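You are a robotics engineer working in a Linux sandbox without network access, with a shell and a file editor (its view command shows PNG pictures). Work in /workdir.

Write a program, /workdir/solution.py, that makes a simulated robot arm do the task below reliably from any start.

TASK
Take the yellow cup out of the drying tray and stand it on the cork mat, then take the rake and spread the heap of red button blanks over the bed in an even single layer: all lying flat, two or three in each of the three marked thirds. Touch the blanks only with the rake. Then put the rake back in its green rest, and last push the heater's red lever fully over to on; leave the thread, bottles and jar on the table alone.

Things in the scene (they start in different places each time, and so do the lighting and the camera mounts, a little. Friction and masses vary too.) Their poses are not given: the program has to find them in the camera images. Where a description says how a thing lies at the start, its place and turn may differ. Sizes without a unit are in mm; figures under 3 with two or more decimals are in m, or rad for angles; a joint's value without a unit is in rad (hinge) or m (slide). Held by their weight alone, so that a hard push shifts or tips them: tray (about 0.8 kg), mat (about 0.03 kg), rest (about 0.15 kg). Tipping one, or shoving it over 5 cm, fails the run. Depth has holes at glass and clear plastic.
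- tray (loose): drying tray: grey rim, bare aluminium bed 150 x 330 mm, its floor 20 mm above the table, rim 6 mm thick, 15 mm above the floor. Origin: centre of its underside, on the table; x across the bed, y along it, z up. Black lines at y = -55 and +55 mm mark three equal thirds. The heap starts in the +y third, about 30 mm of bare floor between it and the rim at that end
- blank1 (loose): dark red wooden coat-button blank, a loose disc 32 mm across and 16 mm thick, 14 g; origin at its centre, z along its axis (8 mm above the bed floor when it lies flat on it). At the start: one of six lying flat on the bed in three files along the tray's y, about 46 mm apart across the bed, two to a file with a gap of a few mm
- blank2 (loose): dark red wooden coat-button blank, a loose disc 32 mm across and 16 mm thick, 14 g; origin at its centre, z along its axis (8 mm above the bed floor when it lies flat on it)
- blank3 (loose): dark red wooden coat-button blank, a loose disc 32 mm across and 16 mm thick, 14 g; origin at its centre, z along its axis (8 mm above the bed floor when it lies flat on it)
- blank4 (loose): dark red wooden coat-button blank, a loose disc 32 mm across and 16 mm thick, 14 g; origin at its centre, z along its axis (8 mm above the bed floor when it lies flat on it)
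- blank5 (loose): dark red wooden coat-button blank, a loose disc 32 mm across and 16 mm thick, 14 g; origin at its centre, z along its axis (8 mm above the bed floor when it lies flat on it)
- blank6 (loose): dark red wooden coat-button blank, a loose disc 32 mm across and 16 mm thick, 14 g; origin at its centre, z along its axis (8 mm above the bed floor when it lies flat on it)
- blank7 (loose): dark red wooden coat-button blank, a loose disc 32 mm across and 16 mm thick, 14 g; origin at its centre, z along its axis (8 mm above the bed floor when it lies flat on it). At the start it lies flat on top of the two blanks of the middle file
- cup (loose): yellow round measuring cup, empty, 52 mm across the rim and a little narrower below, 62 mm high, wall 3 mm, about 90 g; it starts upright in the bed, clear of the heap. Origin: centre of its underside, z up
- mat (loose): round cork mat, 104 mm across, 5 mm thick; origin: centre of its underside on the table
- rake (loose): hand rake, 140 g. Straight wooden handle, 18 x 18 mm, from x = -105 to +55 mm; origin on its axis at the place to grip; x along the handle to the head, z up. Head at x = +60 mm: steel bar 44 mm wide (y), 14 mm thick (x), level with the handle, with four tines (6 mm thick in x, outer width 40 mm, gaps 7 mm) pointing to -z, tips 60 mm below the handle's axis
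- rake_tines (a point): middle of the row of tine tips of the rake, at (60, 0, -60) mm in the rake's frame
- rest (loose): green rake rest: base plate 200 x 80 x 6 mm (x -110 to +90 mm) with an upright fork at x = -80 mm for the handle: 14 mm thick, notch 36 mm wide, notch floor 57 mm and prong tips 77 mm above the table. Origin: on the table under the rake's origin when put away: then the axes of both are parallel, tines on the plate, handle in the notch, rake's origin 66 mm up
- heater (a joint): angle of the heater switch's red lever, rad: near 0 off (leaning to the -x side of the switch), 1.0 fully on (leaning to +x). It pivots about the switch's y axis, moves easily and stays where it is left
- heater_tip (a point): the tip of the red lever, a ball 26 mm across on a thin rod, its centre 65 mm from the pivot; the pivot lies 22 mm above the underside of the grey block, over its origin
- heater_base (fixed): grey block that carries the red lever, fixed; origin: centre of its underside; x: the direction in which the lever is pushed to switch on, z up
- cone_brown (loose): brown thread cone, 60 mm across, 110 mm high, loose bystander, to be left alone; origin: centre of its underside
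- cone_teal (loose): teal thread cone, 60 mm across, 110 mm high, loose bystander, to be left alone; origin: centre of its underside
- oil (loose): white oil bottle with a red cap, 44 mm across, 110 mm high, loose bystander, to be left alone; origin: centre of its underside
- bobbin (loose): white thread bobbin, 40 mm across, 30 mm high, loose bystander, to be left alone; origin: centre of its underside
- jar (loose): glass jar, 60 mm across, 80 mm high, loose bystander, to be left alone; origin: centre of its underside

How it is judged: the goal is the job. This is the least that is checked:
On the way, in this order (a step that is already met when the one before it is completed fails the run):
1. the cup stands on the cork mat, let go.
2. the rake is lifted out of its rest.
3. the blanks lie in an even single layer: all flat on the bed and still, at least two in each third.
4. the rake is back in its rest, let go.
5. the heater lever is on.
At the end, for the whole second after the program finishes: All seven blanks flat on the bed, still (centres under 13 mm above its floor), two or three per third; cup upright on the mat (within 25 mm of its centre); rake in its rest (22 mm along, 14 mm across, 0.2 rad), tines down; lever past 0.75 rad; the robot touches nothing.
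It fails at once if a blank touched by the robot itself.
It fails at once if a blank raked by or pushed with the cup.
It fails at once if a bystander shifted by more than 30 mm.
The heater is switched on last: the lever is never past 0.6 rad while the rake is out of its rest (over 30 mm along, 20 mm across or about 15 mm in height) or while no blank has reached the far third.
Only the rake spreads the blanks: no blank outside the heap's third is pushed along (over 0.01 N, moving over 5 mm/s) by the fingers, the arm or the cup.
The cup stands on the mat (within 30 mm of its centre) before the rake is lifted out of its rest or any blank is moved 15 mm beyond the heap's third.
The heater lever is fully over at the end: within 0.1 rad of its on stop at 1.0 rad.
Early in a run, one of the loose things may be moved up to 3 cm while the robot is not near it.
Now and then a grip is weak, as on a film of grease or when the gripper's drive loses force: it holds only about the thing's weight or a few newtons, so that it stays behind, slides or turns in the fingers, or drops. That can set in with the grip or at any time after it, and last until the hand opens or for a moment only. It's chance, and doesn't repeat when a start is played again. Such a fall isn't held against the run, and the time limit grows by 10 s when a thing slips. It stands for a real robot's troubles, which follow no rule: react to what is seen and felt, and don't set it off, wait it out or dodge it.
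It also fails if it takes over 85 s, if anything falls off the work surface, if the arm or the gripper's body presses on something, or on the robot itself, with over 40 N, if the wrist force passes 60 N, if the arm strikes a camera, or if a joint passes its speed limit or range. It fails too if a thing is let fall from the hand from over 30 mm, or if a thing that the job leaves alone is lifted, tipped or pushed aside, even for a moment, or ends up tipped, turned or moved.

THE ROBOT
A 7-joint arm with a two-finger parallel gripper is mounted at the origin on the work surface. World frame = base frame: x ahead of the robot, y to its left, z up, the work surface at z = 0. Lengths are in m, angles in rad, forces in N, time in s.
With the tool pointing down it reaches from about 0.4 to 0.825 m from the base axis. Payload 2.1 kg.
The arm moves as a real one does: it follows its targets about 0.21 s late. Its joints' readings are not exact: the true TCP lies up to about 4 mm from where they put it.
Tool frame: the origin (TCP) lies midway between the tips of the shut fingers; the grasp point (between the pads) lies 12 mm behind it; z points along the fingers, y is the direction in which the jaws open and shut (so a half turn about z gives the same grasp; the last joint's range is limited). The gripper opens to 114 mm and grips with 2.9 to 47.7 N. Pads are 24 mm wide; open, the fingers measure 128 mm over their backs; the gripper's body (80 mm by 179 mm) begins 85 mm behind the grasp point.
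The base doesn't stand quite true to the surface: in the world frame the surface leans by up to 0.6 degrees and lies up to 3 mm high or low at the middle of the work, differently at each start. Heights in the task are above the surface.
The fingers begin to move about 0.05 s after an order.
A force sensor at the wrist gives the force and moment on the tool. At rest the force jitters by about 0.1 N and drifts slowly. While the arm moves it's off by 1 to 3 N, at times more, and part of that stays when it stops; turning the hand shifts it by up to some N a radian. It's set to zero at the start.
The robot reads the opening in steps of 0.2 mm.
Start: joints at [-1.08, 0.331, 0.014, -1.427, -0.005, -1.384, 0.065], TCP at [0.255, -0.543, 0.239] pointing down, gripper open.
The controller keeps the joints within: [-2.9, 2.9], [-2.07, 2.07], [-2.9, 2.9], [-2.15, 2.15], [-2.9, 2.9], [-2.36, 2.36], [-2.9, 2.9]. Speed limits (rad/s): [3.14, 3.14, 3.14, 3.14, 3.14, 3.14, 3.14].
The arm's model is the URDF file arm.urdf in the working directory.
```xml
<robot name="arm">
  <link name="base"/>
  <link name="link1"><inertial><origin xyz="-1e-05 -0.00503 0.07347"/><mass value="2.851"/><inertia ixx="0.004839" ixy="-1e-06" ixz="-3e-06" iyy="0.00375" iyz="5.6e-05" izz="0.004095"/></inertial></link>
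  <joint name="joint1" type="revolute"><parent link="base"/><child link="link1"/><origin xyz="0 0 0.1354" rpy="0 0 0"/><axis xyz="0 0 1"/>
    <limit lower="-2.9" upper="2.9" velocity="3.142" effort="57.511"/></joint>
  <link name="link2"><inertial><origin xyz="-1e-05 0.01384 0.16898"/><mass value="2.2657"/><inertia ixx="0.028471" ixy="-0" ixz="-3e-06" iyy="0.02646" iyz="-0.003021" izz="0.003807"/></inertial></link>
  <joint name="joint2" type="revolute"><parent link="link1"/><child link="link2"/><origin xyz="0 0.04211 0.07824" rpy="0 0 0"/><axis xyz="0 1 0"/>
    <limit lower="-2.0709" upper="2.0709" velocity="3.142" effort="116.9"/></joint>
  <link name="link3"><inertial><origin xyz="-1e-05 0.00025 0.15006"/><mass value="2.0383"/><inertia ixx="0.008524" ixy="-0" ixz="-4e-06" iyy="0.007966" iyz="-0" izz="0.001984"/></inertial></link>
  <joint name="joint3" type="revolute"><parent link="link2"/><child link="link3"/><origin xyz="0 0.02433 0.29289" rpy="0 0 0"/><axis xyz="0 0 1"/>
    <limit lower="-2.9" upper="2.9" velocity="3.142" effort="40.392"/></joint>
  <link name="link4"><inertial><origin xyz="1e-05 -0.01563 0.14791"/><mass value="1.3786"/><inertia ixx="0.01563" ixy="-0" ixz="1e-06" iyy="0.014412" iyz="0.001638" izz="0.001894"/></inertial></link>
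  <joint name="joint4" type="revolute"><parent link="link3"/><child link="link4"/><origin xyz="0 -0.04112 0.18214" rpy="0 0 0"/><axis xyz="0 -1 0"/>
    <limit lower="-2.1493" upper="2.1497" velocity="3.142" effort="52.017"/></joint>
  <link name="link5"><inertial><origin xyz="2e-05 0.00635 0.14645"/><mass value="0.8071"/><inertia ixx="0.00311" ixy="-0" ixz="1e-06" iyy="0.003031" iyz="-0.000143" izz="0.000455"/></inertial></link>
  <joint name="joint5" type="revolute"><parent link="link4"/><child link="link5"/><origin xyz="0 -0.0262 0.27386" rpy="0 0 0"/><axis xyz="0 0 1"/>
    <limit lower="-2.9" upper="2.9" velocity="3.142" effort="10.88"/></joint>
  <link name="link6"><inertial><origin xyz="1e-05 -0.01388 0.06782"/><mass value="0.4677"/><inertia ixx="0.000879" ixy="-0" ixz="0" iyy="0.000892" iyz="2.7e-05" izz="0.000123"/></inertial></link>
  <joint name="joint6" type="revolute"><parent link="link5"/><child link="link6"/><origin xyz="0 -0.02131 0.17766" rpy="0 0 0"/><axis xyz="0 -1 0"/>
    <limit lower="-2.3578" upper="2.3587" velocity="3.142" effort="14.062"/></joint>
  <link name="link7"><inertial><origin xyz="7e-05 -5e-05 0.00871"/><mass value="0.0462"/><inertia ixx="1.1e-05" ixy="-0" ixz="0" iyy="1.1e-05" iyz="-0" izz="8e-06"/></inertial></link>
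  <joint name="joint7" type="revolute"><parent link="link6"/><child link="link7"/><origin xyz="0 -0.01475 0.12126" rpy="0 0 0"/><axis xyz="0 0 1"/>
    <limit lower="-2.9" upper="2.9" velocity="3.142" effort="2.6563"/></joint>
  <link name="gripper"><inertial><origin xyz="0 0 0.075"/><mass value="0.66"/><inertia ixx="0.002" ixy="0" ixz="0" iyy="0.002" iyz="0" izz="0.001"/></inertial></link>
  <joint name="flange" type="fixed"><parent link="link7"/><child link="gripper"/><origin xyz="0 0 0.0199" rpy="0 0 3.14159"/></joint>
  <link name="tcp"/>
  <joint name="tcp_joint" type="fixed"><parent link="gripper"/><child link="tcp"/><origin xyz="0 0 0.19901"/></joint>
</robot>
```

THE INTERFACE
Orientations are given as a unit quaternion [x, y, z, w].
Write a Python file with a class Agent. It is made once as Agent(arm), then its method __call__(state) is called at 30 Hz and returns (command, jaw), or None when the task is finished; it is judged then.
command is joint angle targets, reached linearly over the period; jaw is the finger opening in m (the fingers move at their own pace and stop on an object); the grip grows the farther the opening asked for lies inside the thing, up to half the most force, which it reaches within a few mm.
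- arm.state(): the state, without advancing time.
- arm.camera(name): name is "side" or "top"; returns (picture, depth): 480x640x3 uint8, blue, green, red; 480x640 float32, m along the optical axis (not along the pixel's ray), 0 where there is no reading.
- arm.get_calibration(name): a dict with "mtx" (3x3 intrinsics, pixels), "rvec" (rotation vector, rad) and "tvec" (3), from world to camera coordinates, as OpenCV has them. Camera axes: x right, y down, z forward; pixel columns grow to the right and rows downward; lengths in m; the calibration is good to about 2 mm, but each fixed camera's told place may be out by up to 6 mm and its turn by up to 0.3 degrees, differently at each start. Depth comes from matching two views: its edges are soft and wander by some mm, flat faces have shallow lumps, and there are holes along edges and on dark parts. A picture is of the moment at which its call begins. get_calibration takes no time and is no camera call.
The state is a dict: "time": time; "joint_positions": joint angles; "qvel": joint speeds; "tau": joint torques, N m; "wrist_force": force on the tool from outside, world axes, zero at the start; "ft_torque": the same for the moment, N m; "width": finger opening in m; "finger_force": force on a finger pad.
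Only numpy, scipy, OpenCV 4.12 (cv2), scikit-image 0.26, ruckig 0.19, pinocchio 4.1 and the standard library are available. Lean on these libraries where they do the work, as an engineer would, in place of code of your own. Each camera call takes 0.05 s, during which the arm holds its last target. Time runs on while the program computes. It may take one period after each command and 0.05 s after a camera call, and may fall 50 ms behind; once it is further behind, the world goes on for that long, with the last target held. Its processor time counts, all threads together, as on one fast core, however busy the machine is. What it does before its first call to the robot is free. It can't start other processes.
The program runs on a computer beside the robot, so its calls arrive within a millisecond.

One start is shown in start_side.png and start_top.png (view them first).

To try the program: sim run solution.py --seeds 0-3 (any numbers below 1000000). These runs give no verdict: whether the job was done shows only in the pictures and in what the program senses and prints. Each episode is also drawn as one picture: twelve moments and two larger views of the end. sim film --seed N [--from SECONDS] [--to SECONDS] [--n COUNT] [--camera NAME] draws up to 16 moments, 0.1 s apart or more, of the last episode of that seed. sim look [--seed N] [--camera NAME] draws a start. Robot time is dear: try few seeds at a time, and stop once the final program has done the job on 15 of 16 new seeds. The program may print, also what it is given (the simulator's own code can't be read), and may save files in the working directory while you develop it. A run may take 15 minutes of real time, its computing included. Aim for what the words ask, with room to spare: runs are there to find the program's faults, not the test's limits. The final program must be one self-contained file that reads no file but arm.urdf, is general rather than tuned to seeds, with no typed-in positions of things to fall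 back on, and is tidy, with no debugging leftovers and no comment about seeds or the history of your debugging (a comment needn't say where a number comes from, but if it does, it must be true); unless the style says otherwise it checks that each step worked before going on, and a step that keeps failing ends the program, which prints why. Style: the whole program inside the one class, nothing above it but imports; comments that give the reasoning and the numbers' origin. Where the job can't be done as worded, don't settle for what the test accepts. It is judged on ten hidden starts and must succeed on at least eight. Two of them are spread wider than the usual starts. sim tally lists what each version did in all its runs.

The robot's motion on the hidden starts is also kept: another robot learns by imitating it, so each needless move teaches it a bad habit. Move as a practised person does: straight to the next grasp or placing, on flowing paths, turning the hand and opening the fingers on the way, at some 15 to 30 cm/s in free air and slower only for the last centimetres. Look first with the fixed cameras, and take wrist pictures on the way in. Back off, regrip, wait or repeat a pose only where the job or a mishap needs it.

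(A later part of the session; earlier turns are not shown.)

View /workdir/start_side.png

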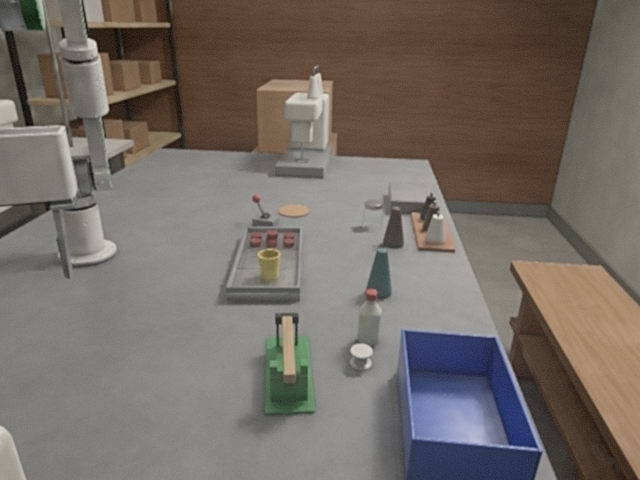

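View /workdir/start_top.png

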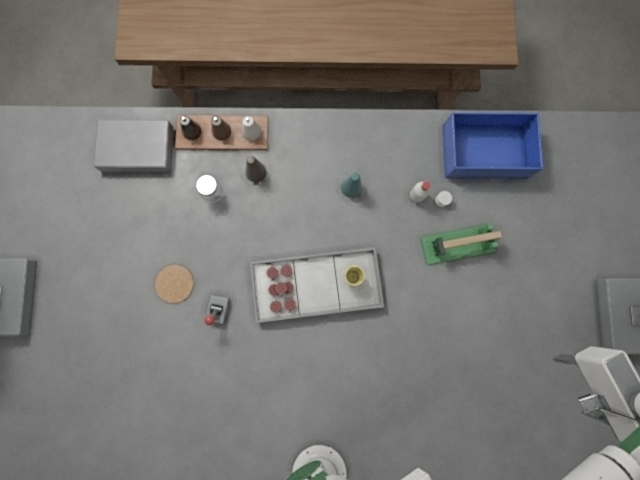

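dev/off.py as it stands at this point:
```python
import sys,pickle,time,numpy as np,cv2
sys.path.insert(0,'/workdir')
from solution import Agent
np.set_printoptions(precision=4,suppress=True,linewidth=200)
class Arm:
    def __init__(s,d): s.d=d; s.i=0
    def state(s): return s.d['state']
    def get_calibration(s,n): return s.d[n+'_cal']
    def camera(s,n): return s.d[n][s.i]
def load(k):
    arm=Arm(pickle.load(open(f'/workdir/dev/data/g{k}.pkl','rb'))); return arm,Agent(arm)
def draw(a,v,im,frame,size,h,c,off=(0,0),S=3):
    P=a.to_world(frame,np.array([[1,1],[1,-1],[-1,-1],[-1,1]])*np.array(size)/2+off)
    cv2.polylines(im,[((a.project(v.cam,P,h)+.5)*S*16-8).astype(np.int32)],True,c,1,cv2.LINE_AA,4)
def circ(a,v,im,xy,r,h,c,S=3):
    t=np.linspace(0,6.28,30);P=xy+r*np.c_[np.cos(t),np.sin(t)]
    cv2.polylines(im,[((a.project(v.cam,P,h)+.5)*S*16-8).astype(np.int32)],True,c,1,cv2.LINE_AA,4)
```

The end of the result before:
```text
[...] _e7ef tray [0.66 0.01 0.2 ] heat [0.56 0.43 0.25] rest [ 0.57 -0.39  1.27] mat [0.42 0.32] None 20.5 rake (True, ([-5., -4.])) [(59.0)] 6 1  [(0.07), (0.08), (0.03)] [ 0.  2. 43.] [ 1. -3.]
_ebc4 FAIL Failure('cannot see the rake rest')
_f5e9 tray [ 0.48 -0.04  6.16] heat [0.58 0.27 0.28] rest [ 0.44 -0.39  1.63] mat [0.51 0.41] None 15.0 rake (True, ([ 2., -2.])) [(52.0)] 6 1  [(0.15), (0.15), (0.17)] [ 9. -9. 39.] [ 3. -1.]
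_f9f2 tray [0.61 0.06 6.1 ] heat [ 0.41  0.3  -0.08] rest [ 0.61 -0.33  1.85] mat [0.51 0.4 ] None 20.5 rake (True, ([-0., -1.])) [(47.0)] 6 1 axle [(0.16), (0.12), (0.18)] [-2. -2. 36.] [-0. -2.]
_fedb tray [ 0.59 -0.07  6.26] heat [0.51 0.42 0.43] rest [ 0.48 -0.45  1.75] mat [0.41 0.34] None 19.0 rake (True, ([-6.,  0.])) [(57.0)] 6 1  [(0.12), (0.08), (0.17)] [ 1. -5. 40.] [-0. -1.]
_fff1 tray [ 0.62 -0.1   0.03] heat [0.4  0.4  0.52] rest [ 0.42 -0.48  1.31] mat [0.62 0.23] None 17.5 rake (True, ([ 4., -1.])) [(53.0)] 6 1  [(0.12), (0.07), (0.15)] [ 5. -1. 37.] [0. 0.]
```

```bash
cd /workdir; cat > dev/t14.py <<'E'
from off import *
T=[]
for k in '_364e _615c _ebc4 _81a6 _b646 _4d06'.split():
    arm,a=load(k); a.state=arm.state(); v=a.look('top')
    print(k)
    for b in a.blobs(v,a.coloured(v,45,78),300): 
        o=a.fit_box(a.unproject(v.cam,b.outline,.006),(.2,.08)); print('  green',b.xy,len(b.pixels[0]),round(b.height,3),round(b.length,3),round(b.width,3),(v.height[b.pixels]>.04).sum(),o)
    for b in a.blobs(v,a.coloured(v,16,34,35),50): print('  yel',b.xy,len(b.pixels[0]),round(b.top,3),round(b.length,3),round(b.width,3),b.hue,np.percentile(v.sat[b.pixels],[50,90]))
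    s=np.s_[190:350,150:560]; m=np.dstack([a.coloured(v,7,15),a.coloured(v,45,78),a.coloured(v,16,34,35)]).astype(np.uint8)*255
    T.append(cv2.resize(np.hstack([v.picture[s],m[s]]),None,fx=2.2,fy=2,interpolation=cv2.INTER_LINEAR))
cv2.imwrite('pics/a.png',np.vstack(T))
E
python3 dev/t14.py
```

View /workdir/pics/a.png

```text
_364e
  yel [ 0.5745 -0.0492] 363 0.058 0.055 0.053 22.0 [ 90. 107.]
  yel [ 0.4162 -0.4738] 104 0.073 0.134 0.006 22.0 [44.5 51.7]
_615c
  green [ 0.3814 -0.4492] 1273 0.007 0.199 0.073 111 (array([ 0.3788, -0.4585,  1.4254]), np.float64(0.0))
  green [ 0.2411 -0.4161] 335 0.598 0.045 0.017 322 (array([ 0.0338, -0.794 ,  2.2446]), np.float64(0.0))
  yel [ 0.3738 -0.4702] 367 0.073 0.146 0.024 19.0 [52. 62.]
  yel [ 0.6062 -0.0867] 337 0.059 0.055 0.054 19.0 [107. 147.]
_ebc4
  yel [0.6173 0.0346] 359 0.059 0.056 0.055 24.0 [ 98.  135.2]
  yel [ 0.4751 -0.3921] 148 0.074 0.143 0.008 19.0 [53. 61.]
  yel [ 0.4909 -0.4041] 142 0.064 0.139 0.008 19.0 [51. 62.]
_81a6
  green [ 0.4682 -0.4506] 1113 0.008 0.203 0.077 98 (array([ 0.4795, -0.4648,  1.343 ]), np.float64(0.5978835978835979))
  green [0.0698 0.0308] 434 0.235 0.077 0.048 422 (array([-0.008 ,  0.0723,  1.8337]), np.float64(0.0))
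  yel [ 0.4788 -0.4737] 430 0.076 0.154 0.024 19.0 [54. 60.]
  yel [ 0.6048 -0.0979] 293 0.06 0.05 0.049 21.0 [75. 87.]
_b646
  green [ 0.4546 -0.4886] 1724 0.008 0.212 0.08 191 (array([ 0.4536, -0.4931,  1.6893]), np.float64(0.5765472312703583))
  green [0.0787 0.0346] 511 0.232 0.081 0.046 486 (array([-0.0252,  0.0774,  2.1385]), np.float64(0.0))
  yel [ 0.4533 -0.5184] 408 0.076 0.161 0.02 20.0 [51. 59.]
  yel [ 0.4885 -0.16  ] 307 0.061 0.05 0.047 21.0 [75. 88.]
_4d06
  green [ 0.4627 -0.286 ] 860 0.008 0.191 0.074 65 (array([ 0.4756, -0.3048,  1.4338]), np.float64(0.5743589743589743))
  yel [ 0.4744 -0.3195] 469 0.076 0.149 0.024 18.0 [45. 52.]
  yel [0.5375 0.0692] 323 0.061 0.053 0.05 19.0 [84. 97.]
```

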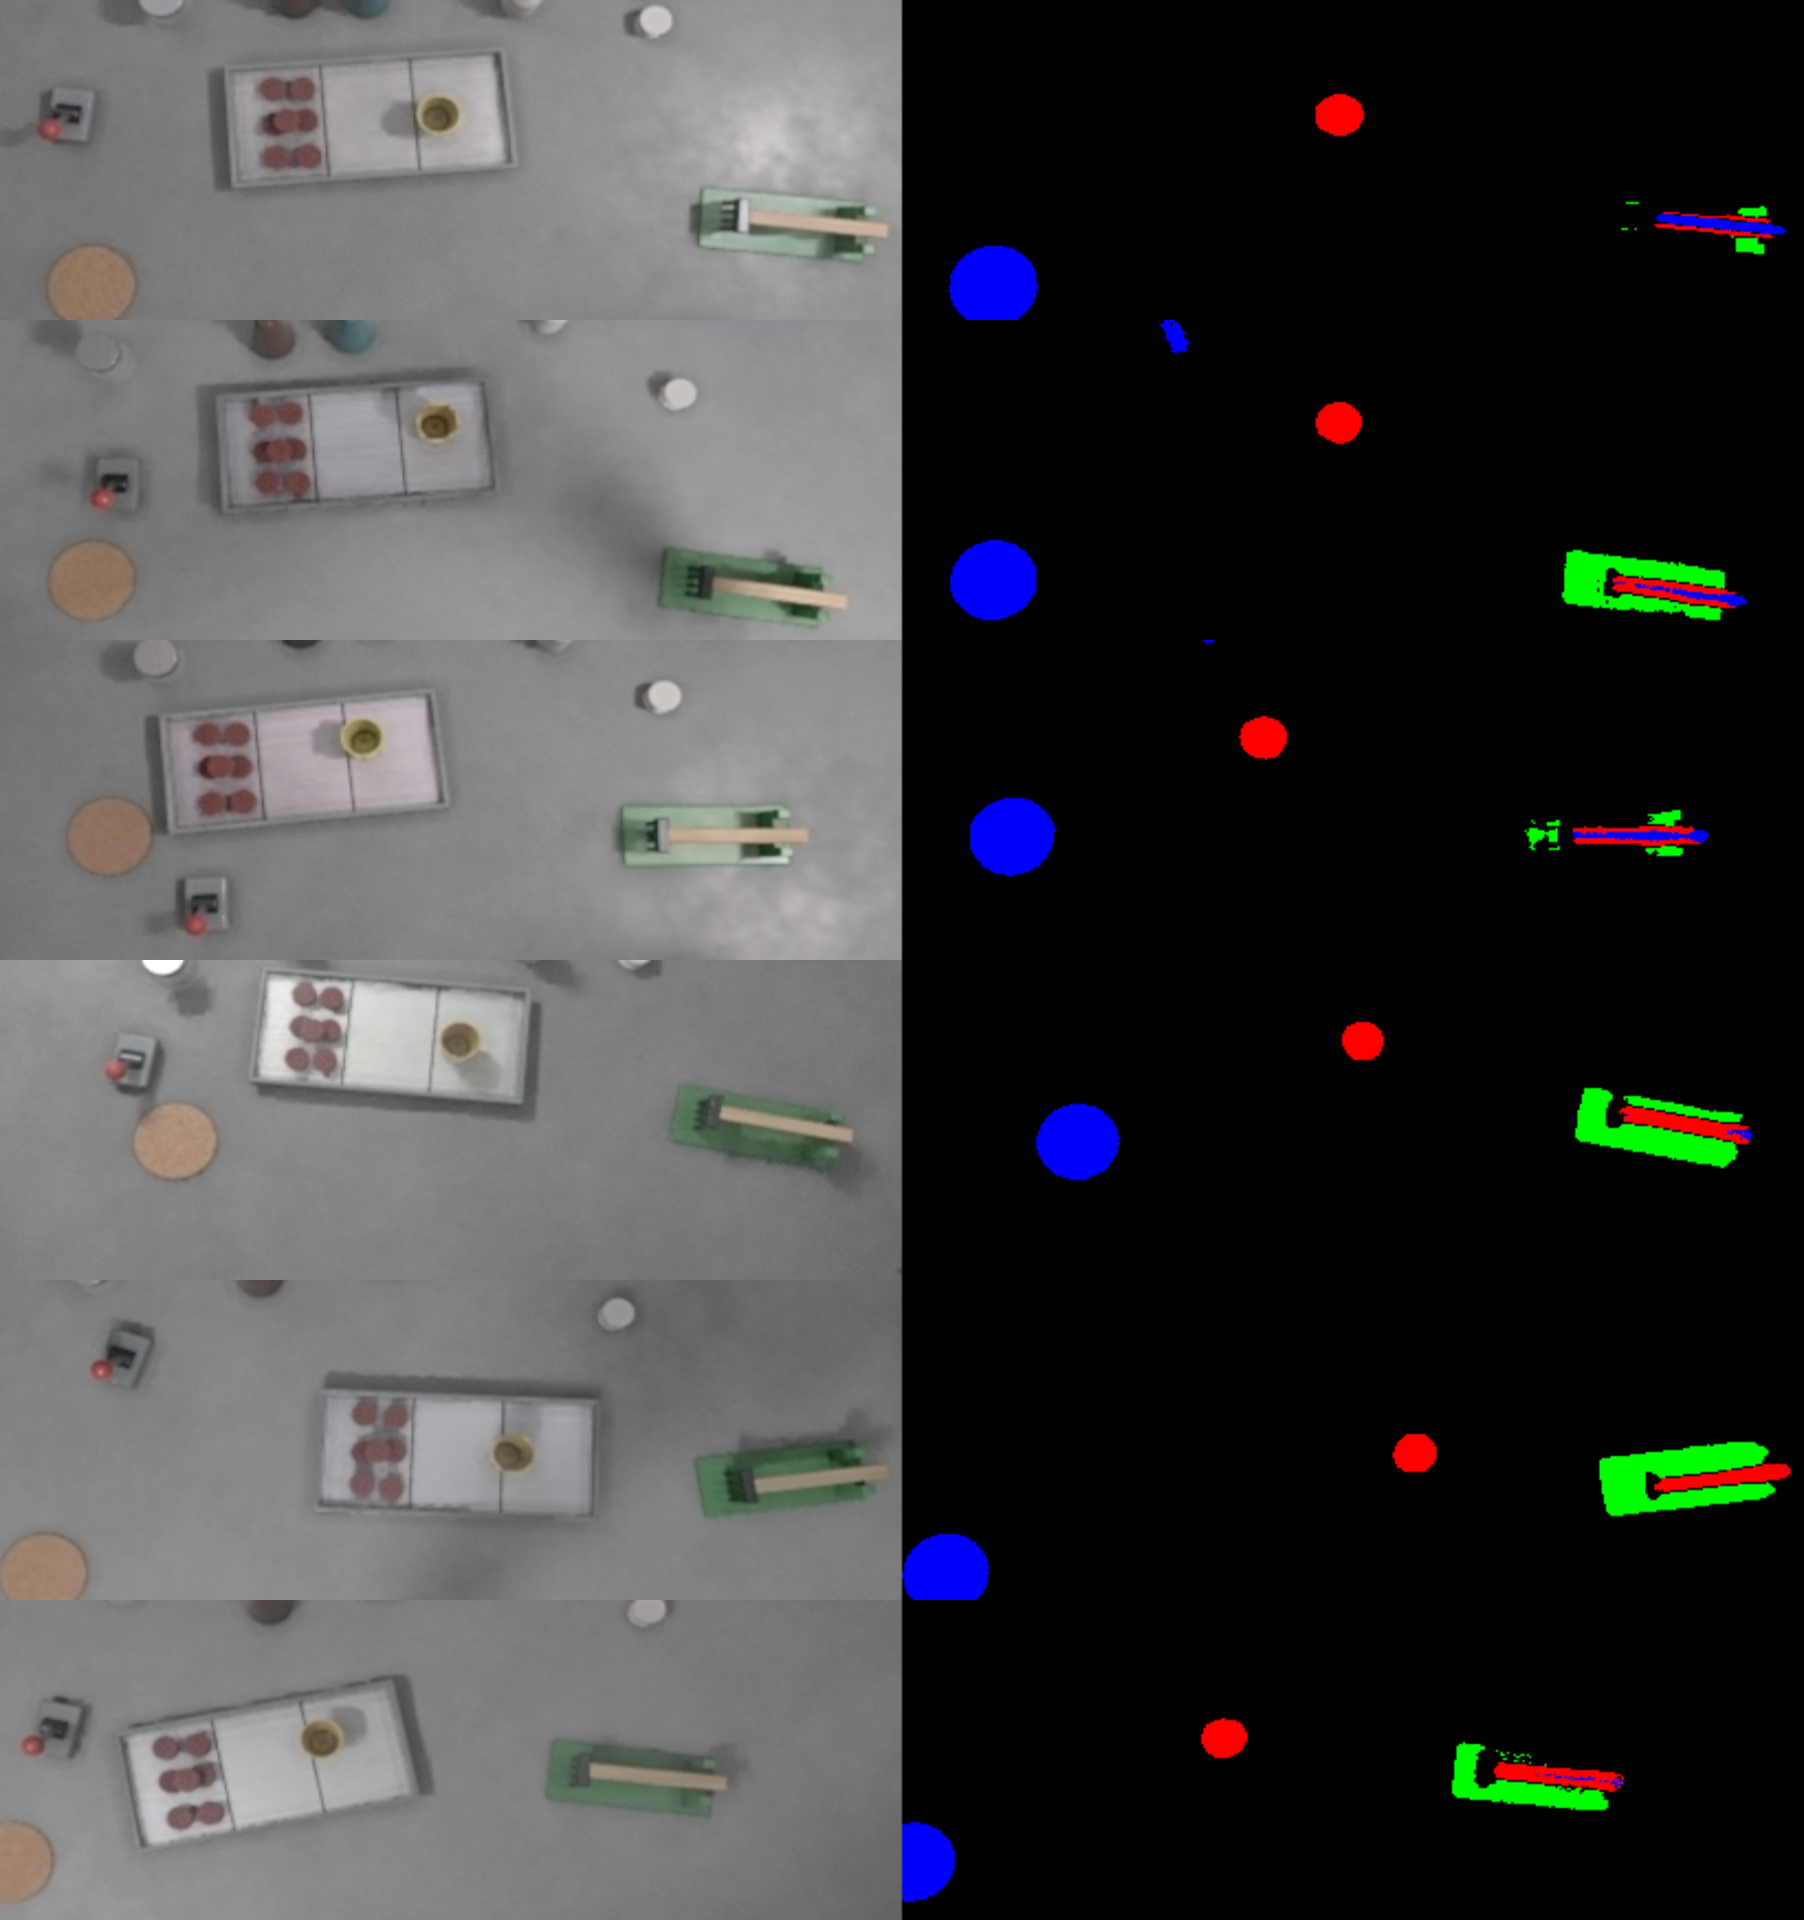

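```bash
cd /workdir; cat > dev/t15.py <<'E'
from off import *
import glob,collections
S=collections.defaultdict(list)
for f in sorted(glob.glob('dev/data/g*.pkl')):
    k=f.split('/g')[1][:-4]; arm,a=load(k); a.state=arm.state(); v=a.look('top')
    c=v.picture.max(2).astype(int)-v.picture.min(2); tray=a.find_tray(v)
    XY=(v.cam.centre+v.cam.rays*v.depth[...,None])[...,:2]; work=(XY[...,0]>.28)&(XY[...,0]<.72)&(abs(XY[...,1])<.62)&(v.height<.12)
    bed=(a.off_box(tray,(.15,.33),XY.reshape(-1,2))<0).reshape(480,640)
    col=c>16; near=cv2.dilate(np.uint8(cv2.morphologyEx(np.uint8(c>22),cv2.MORPH_OPEN,np.ones((3,3)))),np.ones((15,15)))>0
    S['table99.9'].append(np.percentile(c[work&~near&~bed&(XY[...,1]>-.15)],99.9)); S['bed99'].append(np.percentile(c[bed&~near],99))
    for nm,lo,hi,ok in (('green',42,82,lambda b:b.length>.18 and b.height<.03),('wood',9,26,lambda b:.13<b.length<.19 and b.height>.05),('mat',7,19,lambda b:b.width>.09 and b.length<.125 and b.height<.02),('cup',15,34,lambda b:b.width>.04 and b.length<.08 and b.top>.04),('blank',170,6,lambda b:.025<b.height<.045 and b.length>.03),('ball',170,6,lambda b:.06<b.top<.1 and b.length<.045)):
        m=a.coloured(v,lo,hi,0)&(c>12); B=[b for b in a.blobs(v,m,25) if ok(b)]
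        if not B: print(k,'no',nm); continue
        b=B[0]; core=np.zeros((480,640),np.uint8); core[b.pixels]=1; core=cv2.erode(core&m,np.ones((5,5) if nm!='wood' else (3,3)))>0
        S[nm+'10'].append(np.percentile(c[core],10)); S[nm+'50'].append(np.median(c[core])); S[nm+'_hue'].append(np.median((v.hue[core].astype(int)+20)%180-20))
for k,x in S.items(): print(k,np.percentile(x,[0,10,50,90,100]).round(1))
print(np.percentile(np.array(S['cup_hue'])-S['mat_hue'],[0,10,50]))
E
python3 dev/t15.py
```

```text
table99.9 [ 2.   3.   5.   9.5 16. ]
bed99 [ 2.  3.  5.  9. 18.]
green10 [15.  20.5 27.  31.  33. ]
green50 [17. 25. 34. 39. 41.]
green_hue [58. 63. 65. 66. 67.]
wood10 [23.  28.  30.8 34.4 36.3]
wood50 [29.  34.5 38.  44.  45. ]
wood_hue [13.  15.  17.  19.5 20. ]
mat10 [34.  38.  42.  45.5 48. ]
mat50 [40.  43.5 48.5 53.5 57. ]
mat_hue [11. 12. 13. 15. 16.]
cup10 [26.  32.5 40.  43.8 45. ]
cup50 [31.  36.5 45.8 49.  50. ]
cup_hue [18.  20.  22.  25.5 28. ]
blank10 [22.  25.6 30.  33.  34. ]
blank50 [27.  31.5 36.  39.  42. ]
blank_hue [-1. -1.  0.  1.  2.]
ball10 [43.6 46.  50.  53.6 61. ]
ball50 [53.5 54.5 62.  68.  79. ]
ball_hue [-1.  0.  0.  1.  1.]
[5. 6. 8.]
```

```bash
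cd /workdir && wc -l solution.py && sed -n 1,420p solution.py
```

```bash
cd /workdir && sed -n 420,800p solution.py
```

```bash
cd /workdir && sed -n 800,1200p solution.py; cat dev/t1.py dev/off.py
```

```text
1233 solution.py
from collections import deque
from itertools import product
from types import SimpleNamespace

import cv2
import numpy as np
import pinocchio as pin
from scipy.optimize import least_squares
from scipy.spatial.distance import cdist


class Agent:
    """Stands the cup on the mat, rakes the blanks even, puts the rake away and switches the heater on.

    The job is one generator that yields once per control period, so that it reads from top to bottom.
    Depth is noisy and its edges wander, so it serves to fit the table and to tell things apart; places
    come from colour outlines, cast onto the heights that the task gives.

    A pose is (x, y, z, yaw, pitch), a frame on the table is (x, y, yaw), a height is above the table, and
    a leg of a path is (pose, top speed, length over which the corner at that pose is rounded).
    """

    PERIOD = 1 / 30
    HOLD = 0.05                      # the arm holds its target this long during a camera call
    FAST, NEAR, CREEP = 0.28, 0.13, 0.02   # free air, last centimetres, feeling for a contact
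    ACCEL = 1.0                      # keeps the lagging arm within about 5 mm of its path
    TURN_ARM = 0.2                   # a turn of the hand counts as travel at this radius: 1.4 rad/s at most
    UP, MIDWAY, OVER, GATE = 1, 2, 3, 4    # places of the waypoints in a route()
    MARGIN = 0.025                   # room kept above and beside whatever is passed
    FIRM = 12.0                      # N on a pad: half of what a sound grip gives

    FLOOR = 0.020                    # height of the tray's bed
    BED = np.array([0.075, 0.165])   # half its size
    LINE = 0.055                     # the marks between the thirds
    RADIUS = 0.016                   # of a blank; also its thickness
    LOW, HIGH = 0.006, 0.023         # tine tips above the bed: to push flat blanks, and to pass over them
    MAT = 0.005                      # thickness of the mat
    CUP_GRIP = 0.028                 # fingertips above the cup's foot: 13 mm clear of the tray's rim
    RAKE_AXIS = 0.066                # height of the handle's axis in the rest
    TINES = np.array([0.06, 0, -0.06])
    RAKE_GRIP = np.array([0, 0, -0.014])   # fingertips in the rake's frame; it balances at its origin
    LEVER, PIVOT = 0.065, 0.022      # the ball's distance from the pivot; the pivot's height
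    LEAN = 0.5                       # the lever's 1 rad of travel lies evenly about upright

    class Failure(Exception):
        """The job cannot go on; the text says why."""

    class Mishap(Exception):
        """A slip or a bump, after which the step is tried again."""

    def __init__(self, arm):
        self.arm = arm
        self.model = pin.buildModelFromUrdf("arm.urdf")
        self.data = self.model.createData()
        self.tcp = self.model.getFrameId("tcp")
        self.cameras = {name: self.make_camera(name) for name in ("top", "side")}
        self.forces = deque(maxlen=30)
        self.velocity = np.zeros(5)
        self.ease = np.zeros(5)
        self.offset = np.zeros(2)    # where the arm finds a thing, less where the top camera sees it
        self.held = None
        self.tray = self.mat = self.rest = None
        self.steps = self.job()

    def __call__(self, state):
        self.state = state
        self.forces.append(state["wrist_force"])
        try:
            next(self.steps)
        except StopIteration:
            self.say("done")
            return None
        except (self.Failure, self.Mishap) as why:
            self.say(f"stopped: {why}")
            return None
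        return self.q.copy(), self.jaw

    def say(self, text):
        print(f"{self.state['time']:.1f} s: {text}")

    def need(self, thing, name):
        if thing is None:
            raise self.Failure(f"cannot see the {name}")
        return thing

    # ------------------------------------------------------------------ the job

    def job(self):
        self.q = np.array(self.state["joint_positions"], float)
        self.jaw = self.state["width"]
        self.pose = self.pose_of(self.hand(self.state))
        view = self.survey()
        view = yield from self.move_cup(view)
        yield from self.use_rake(view)
        yield from self.switch_on()

    def survey(self):
        """Find everything while the arm is still out of the way."""
        view, side = self.look("top"), self.look("side")
        # Each camera's table is out by up to 6 mm, the true one by 3 mm: average the two, and believe
        # only a part of the height they give at the middle of the work.
        self.table = (view.cam.plane + side.cam.plane) / 2
        self.tray = self.need(self.find_tray(view), "tray")
        self.table[2] -= 0.6 * self.surface(self.tray)
        # The cup's yellow and the cork's orange are close, and the light shifts both.
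        cup = self.need(self.cup_blob(view, 16), "cup")
        mat = self.need(self.mat_blob(view, 19), "mat")
        self.cup_hue = (cup.hue + mat.hue) / 2
        self.mat = self.need(self.find_mat(view), "mat")
        self.rest = self.need(self.find_rest(view), "rake rest")
        self.heater, ball = self.need(self.find_heater(view), "heater switch")
        # Later side views are read against this one, which cancels that camera's errors.
        self.ball_bias = self.ball_from_side(side, ball)
        seen, cup = self.cup_from_side(side), self.need(self.find_cup(view), "cup")
        self.cup_bias = None if seen is None else seen - np.r_[cup.xy, cup.base]
        self.obstacles = self.find_obstacles(view)
        return view

    def move_cup(self, view):
        """Return, on the way to the rake, the view that shows the cup standing on the mat."""
        released = None
        for tries_left in range(6, -1, -1):
            cup, view = yield from self.search(self.find_cup, view, "cup")
            self.update("mat", self.find_mat(view))
            if cup.mouth is None and np.linalg.norm(cup.xy - self.mat) < 0.02:    # 25 mm is allowed
                break
            if not tries_left:
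                raise self.Failure("the cup does not get onto the mat")
            released = None
            try:
                if cup.mouth is None:
                    yield from self.pick_cup(cup, view)
                    released = yield from self.set_cup()
                    goal = self.holding_rake(self.rake_home(), self.rake_grip(self.rest[2]))
                    yield from self.move(self.route(goal, rise=0.04, drop=0.035), upto=self.MIDWAY)
                else:
                    self.say("the cup lies on its side")
                    yield from self.stand_cup_up(cup, view)
                    yield from self.step_aside(0.04)
            except self.Mishap as what:
                self.say(what)
                released = None
                yield from self.step_aside(0.08)
            view = self.look("top")
        if released is not None:
            # The jaws centred the cup, so along their line it marks where the hand really was. That is
            # the direction across the bed, in which the rake has least room.
            across = self.unit(released[3] + np.pi / 2)
            self.offset = across * np.clip((released[:2] - cup.xy) @ across, -0.014, 0.014)
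        self.obstacles = np.vstack([self.obstacles, [np.r_[cup.xy + 0.026 * self.unit(a), 0.067] for a in range(6)]])
        return view

    def pick_cup(self, cup, view):
        self.jaw = 0.09    # 19 mm to spare on each side, for up to 12 mm of camera and arm error
        yaw = self.nearest(self.tray[2] + np.pi / 2, self.pose[3])    # jaws across the bed, away from the heap
        goal = self.at(cup.xy, cup.base + self.CUP_GRIP, yaw)
        self.keep_off_blanks(view, goal, "cup")
        legs = self.route(goal, rise=0, drop=0.055)
        yield from self.move(legs, upto=self.GATE)
        legs = legs[self.GATE + 1:]
        # The arm now hides the cup from above; the side camera tells whether it has been moved.
        foot = self.cup_foot(self.look("side"))
        if foot is not None and 0.008 < np.linalg.norm(foot[:2] - cup.xy) < 0.05:
            self.say("the cup has been moved")
            goal = self.at(foot, cup.base + self.CUP_GRIP, yaw)
            legs = [(self.raised(goal, 0.05), self.NEAR, 0.01), (goal, self.NEAR, 0)]
        yield from self.move(legs)
        view = yield from self.grip("cup", 0.049)
        self.update("mat", self.find_mat(view))
        # The 11 mm below its foot make up, with the margin, the 34 mm it can slide without falling.
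        self.held.parts = [(np.array([0, 0, self.CUP_GRIP + 0.011]), 0.026)]

    def set_cup(self):
        """Carry the cup to the mat, feel it down and let go; return the hand's pose there."""
        def goal():
            return self.at(self.mat, self.MAT + self.CUP_GRIP, self.pose[3])

        legs = self.route(goal(), rise=0.02, drop=0.05)
        yield from self.move(legs, upto=self.OVER)
        view = self.look("side")
        foot, tips = self.cup_foot(view), view.hand.translation
        slid = 0 if foot is None else tips[2] - self.surface(tips) - self.CUP_GRIP - foot[2]
        slid = min(slid, 0.034) if slid > 0.008 else 0    # less is within the side camera's scatter
        if slid:
            self.say(f"the cup has slid {slid * 1000:.0f} mm")
        # With the hand right above it, the near part of the mat shows once more.
        yield from self.move(legs[self.GATE:], upto=0)
        self.update("mat", self.find_mat(self.look("top")))
        yield from self.lower(goal(), early=slid, gate=max(0.025, slid + 0.01))
        released = self.pose_of(self.hand(self.state))
        yield from self.let_go(0.08)
        return released

    def stand_cup_up(self, cup, view):
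        """Lay the fallen cup where there is room, grip it aslant from its mouth and swing it upright."""
        self.jaw = 0.074
        yaw = self.nearest(cup.mouth, self.pose[3])
        goal = self.pose_of(self.placement(self.at(cup.xy, cup.base + 0.021, yaw), roll=np.pi))
        self.keep_off_blanks(view, goal, "cup")
        yield from self.move(self.route(goal, rise=0, drop=0.045))
        yield from self.grip("cup", 0.049)
        self.held.parts = [(np.array([0, 0, 0.021]), 0.04)]
        lying = self.room_to_swing()
        yield from self.move(self.route(lying, rise=0.02, drop=0.03), upto=self.GATE)
        yield from self.lower(lying, early=0.005, gate=0.02)
        yield from self.let_go(0.064)    # still a cage, should it roll
        # Its taper already lifts the mouth by 0.06 rad; the hand takes half of the rest to each side.
        slant = np.array([0, 0, 0, 0, np.sign(np.cos(cup.mouth - yaw)) * 0.755])
        yield from self.move([(lying + slant, 0.15, 0)])
        yield from self.wait(0.2)
        yield from self.grip("cup", 0.049)
        # Its middle is 31 mm from the foot and 40 mm from the rim's edge.
        standing = self.raised(lying, 0.010) - slant
        yield from self.move([(self.raised(lying, 0.04) + slant, self.NEAR, 0.01), (self.raised(standing, 0.03), 0.15, 0)])
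        yield from self.lower(standing, early=0.008, gate=0.02)
        yield from self.let_go(0.09)

    def room_to_swing(self):
        """The nearest pose on the bare table from which the hand can lean 45 degrees to either side."""
        # Leaning towards or away from the base would take the wrist, 0.24 m aside, out of reach.
        rake = [np.r_[self.to_world(self.rest, [x, y]), 0.075] for x in (-0.05, 0, 0.05, 0.09) for y in (-0.04, 0.04)]
        things = np.vstack([self.obstacles[::2], rake])
        spots = [np.r_[radius * self.unit(bearing), self.nearest(bearing + np.pi / 2 + turn, self.pose[3])]
                 for radius, bearing, turn in product((0.44, 0.5, 0.56, 0.62), np.arange(-0.6, 0.81, 0.1), (0, 0.3, -0.3))]
        for spot in sorted(spots, key=lambda s: np.linalg.norm(s[:2] - self.pose[:2]) + np.linalg.norm(s[:2] - self.mat)):
            wrists = self.to_world(spot, [[0.24, 0], [-0.24, 0]])
            along, across = abs(self.to_local(spot, things[:, :2])).T
            # The lowest edge of the leaning gripper's body is 90 mm aside and 55 mm up.
            underside = np.where(np.hypot(along, across) < 0.08, 0, 0.055 + abs(along - 0.09).clip(0, None))
            if np.linalg.norm(spot[:2] - self.mat) > 0.1 and np.linalg.norm(wrists, axis=1).min() > 0.47 \
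                    and abs(wrists[:, 1]).max() < 0.62 and (things[:, 2] < underside - 0.015)[across < 0.115].all():
                return self.pose_of(self.placement(self.at(spot, 0.021, spot[2]), roll=np.pi))
        raise self.Failure("there is no room to stand the cup up")

    def use_rake(self, view):
        """Spread the blanks and put the rake away; ends on the way to the lever."""
        even = False
        for _ in range(9):
            try:
                if self.held is None:
                    rake, view = yield from self.search(self.find_rake, view, "rake")
                    if even and rake.in_rest:
                        return
                    view = yield from self.pick_rake(rake, view)
                    # A rake picked up after a fall goes to the rest first: only a grip taken there
                    # tells the height of the tines to a millimetre or two.
                    if rake.in_rest and not even:
                        yield from self.spread(view)
                        even = True
                yield from self.put_rake_away()
                even = even or self.is_even(*self.find_blanks(self.look("top")))
                if even:
                    self.jaw = 0.05
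                    yield from self.move(self.route(self.lever_path()[0], rise=0.03, drop=0.04), upto=self.MIDWAY)
                else:
                    yield from self.step_aside(0.12)
            except self.Mishap as what:
                self.say(what)
                if self.held is None:
                    yield from self.step_aside(0.14)
            view = self.look("top")
        raise self.Failure("the rake keeps slipping, or does not go back into its rest")

    def rake_home(self):
        return self.at(self.rest, self.RAKE_AXIS, self.rest[2])

    def rake_grip(self, yaw):
        """The hand in the rake's frame: of its two half turns, the nearer one that the last joint allows."""
        def cost(half_turn):
            stops = ((yaw, self.pose), (self.rest[2], self.rest))
            twist = max(abs(self.nearest(a + half_turn - np.arctan2(p[1], p[0]), 0, 2 * np.pi)) for a, p in stops)
            return abs(self.nearest(yaw + half_turn - self.pose[3], 0, 2 * np.pi)) + 10 * (twist > 2.6)
        return self.placement(np.r_[self.RAKE_GRIP, min((0, np.pi), key=cost), 0], roll=np.pi)

    def holding_rake(self, rake, grip=None):
        """The hand's pose that gives the rake this pose."""
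        pose = self.pose_of(self.placement(rake) * (self.held.grip if grip is None else grip))
        pose[4] = np.clip(pose[4], -0.8, 0.8)    # beyond this the gripper's body would meet the fork
        return pose

    def pick_rake(self, rake, view):
        if not rake.upright:
            raise self.Failure("the rake has fallen over and cannot be gripped tines down")
        grip = self.rake_grip(rake.frame[2])
        goal = self.holding_rake(self.at(rake.frame, rake.height, rake.frame[2], rake.pitch), grip)
        self.jaw = 0.06
        self.keep_off_blanks(view, goal, "rake")
        yield from self.move(self.route(goal, rise=0, drop=0.035))
        view = yield from self.grip("rake", 0.018)
        self.set_rake_grip(grip)
        shifts = np.arange(-0.014, 0.0141, 0.002)
        self.held.shift = self.match_handle(product([0], [0], shifts, shifts))[2:]
        return view

    def set_rake_grip(self, grip):
        self.held.grip = grip
        self.held.parts = [(grip.actInv(np.array(point)), radius) for point, radius in
                           ((self.TINES, 0.022), ((-0.05, 0, -0.009), 0.02), ((-0.105, 0, -0.009), 0.01))]

    def rake_moved(self):
        """Whether the rake has slid or turned in the fingers; if so, take note of how it now hangs."""
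        pitches = np.r_[np.arange(-1, -0.25, 0.08), np.arange(-0.24, 0.25, 0.04), np.arange(0.28, 1.01, 0.08)]
        pitch, rise = self.match_handle(product(pitches, np.arange(-0.021, 0.004, 0.003), *self.held.shift[:, None]))[:2]
        # A rake that is held fast reads up to 8 mm at its tail, 6 mm at the grip and 0.08 rad.
        if abs(rise + 0.105 * pitch) < 0.011 and abs(rise) < 0.01 and abs(pitch) < 0.14:
            return False
        self.set_rake_grip(self.placement([0, 0, rise, 0, pitch]).inverse() * self.held.grip)
        return True

    def check_rake(self):
        if self.rake_moved():
            raise self.Mishap("the rake has moved in the fingers")
        if self.state["finger_force"] < self.FIRM:
            raise self.Mishap("the grip on the rake has gone weak")

    def put_rake_away(self):
        goal = self.holding_rake(self.rake_home())
        if np.linalg.norm(goal[:2] - self.pose[:2]) > 0.05:
            yield from self.move(self.route(goal, rise=0.03, drop=0.04), upto=self.OVER)
        moved = self.rake_moved()
        # The handle must be over the notch before it passes the prongs, 20 mm above its seat.
        yield from self.lower(self.holding_rake(self.rake_home()), early=0.012 * moved, gate=0.04)
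        yield from self.let_go(0.05)

    def spread(self, view):
        """Rake until the blanks lie even; ends above the rest, from where the whole bed is in view."""
        for tries_left in range(7, -1, -1):
            self.update("tray", self.find_tray(view))
            flat, raised = self.find_blanks(view)
            if not raised and len(flat) != 7:
                raise self.Failure(f"only {len(flat)} blanks are to be seen on the bed")
            if self.is_even(flat, raised):
                self.say(f"blanks per third: {self.count(flat)}")
                return
            if not tries_left:
                raise self.Failure("the blanks do not come to lie even")
            strokes = self.heap_strokes(flat, raised)
            if not strokes:
                self.say(f"touching up: {self.count(flat)} flat per third, {len(raised)} not flat")
                yield from self.halt()
                strokes = [self.flatten_stroke(flat, raised[0]) if raised else self.push_stroke(flat)]
            for stroke in strokes:
                yield from self.sweep(stroke)
            yield from self.move(self.route(self.holding_rake(self.rake_home()), rise=0.02, drop=0.04), upto=self.OVER)
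            view = self.look("top")

    def sweep(self, stroke):
        poses = [self.holding_rake(self.rake_on_bed(point, stroke.facing)) for point in stroke.points]
        from_rest = np.linalg.norm(self.pose[:2] - self.rest[:2]) < 0.06
        legs = self.route(poses[0], rise=0.025 if self.pose[2] < poses[0][2] + 0.03 else 0, drop=0.025)[:-1]
        legs += [(poses[0], self.NEAR, 0.004)] + [(pose, stroke.speed, 0.01) for pose in poses[1:]]
        if from_rest:
            # A weak grip shows once it bears the weight, and must be known before the tines go in.
            yield from self.move(legs, upto=self.MIDWAY)
            self.check_rake()
            legs = legs[self.MIDWAY + 1:]
        # Blanks need only a fraction of a newton, so a low limit catches tines on the rim or on a blank.
        yield from self.move(legs, limit=6)
        # Easing back as the tines rise keeps them from tipping the last blank up.
        self.ease = 0.004 * (poses[-2] - poses[-1]) / np.linalg.norm((poses[-2] - poses[-1])[:2])
        self.check_rake()    # with the grey bed behind the handle, rather than the cup

    def rake_on_bed(self, point, facing):
        """The rake's pose with the middle of its tine tips at this (x, y, height) of the bed."""
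        yaw = self.tray[2] + facing
        tines = self.at(self.to_world(self.tray, point[:2]), self.FLOOR + point[2], yaw)
        return tines - np.r_[self.TINES[0] * self.unit(yaw), self.TINES[2], 0, 0]

    def lever_path(self):
        """Fingertip poses from behind the ball to just short of the lever's stop, and one beyond it."""
        yaw = self.nearest(self.heater[2] + np.pi / 2, self.pose[3])    # push with the flat back of a finger
        # The finger stays 20 mm behind the ball's centre: its radius and half the shut fingers. The ball's
        # back rises both with its arc and by turning (13 mm a rad); a finger that did not rise with it
        # would brake it by friction and can jam. It ends 12 mm below the centre, still clear of the rod.
        arc = [(self.LEVER * np.sin(a) - 0.02, self.PIVOT + self.LEVER * np.cos(a) - 0.012 - 0.013 * (self.LEAN - a))
               for a in (-self.LEAN, -0.25, 0.05, 0.38, self.LEAN)]
        arc = [np.add(arc[0], [-0.012, -0.003])] + arc[:-1] + [np.add(arc[-1], [0.02, 0.002])]
        return [self.at(self.to_world(self.heater, [x, 0]), height, yaw) for x, height in arc]

    def switch_on(self):
        self.jaw = 0
        for _ in range(3):
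            path = self.lever_path()
            try:
                legs = self.route(path[0], rise=0, drop=0.04)[:-1] + [(path[0], self.NEAR, 0.008)]
                legs += [(pose, 0.08, 0.008) for pose in path[1:-1]] + [(path[-1], self.CREEP, 0)]
                # The lever itself takes about 2 N; its stop is what pushes back harder.
                at_stop = yield from self.move(legs, limit=14, feel=(-self.unit(self.heater[2]), 5))
            except self.Mishap as what:
                self.say(what)
                at_stop = False
            back = self.pose - np.r_[0.015 * self.unit(self.heater[2]), 0, 0, 0]
            yield from self.move([(back, self.NEAR, 0.01), (self.raised(back, 0.06), self.FAST, 0)], limit=30)
            yield from self.wait(0.1)
            if at_stop and self.lever_is_over(self.look("side")):
                return
            self.say("the lever is not fully over")
        raise self.Failure("the heater's lever does not go over")

    def search(self, find, view, name):
        """Find a thing in the view, or failing that from where the arm hides another part of the table."""
        for y in (-0.22, 0.22, None):
            found = find(view)
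            if found is not None or y is None:
                return self.need(found, name), view
            yield from self.park(np.array([0.45, y]))
            view = self.look("top")

    def update(self, name, found):
        """Keep the last sighting of a thing that is hidden just now."""
        if found is not None:
            setattr(self, name, found)

    # ------------------------------------------------------------------ choosing strokes (tray's frame)

    def count(self, blanks, shifts=(0, 0)):
        lines = np.add([-self.LINE, self.LINE], shifts)
        return np.bincount(np.digitize(blanks[:, 1], lines), minlength=3).tolist()

    def is_even(self, flat, raised):
```

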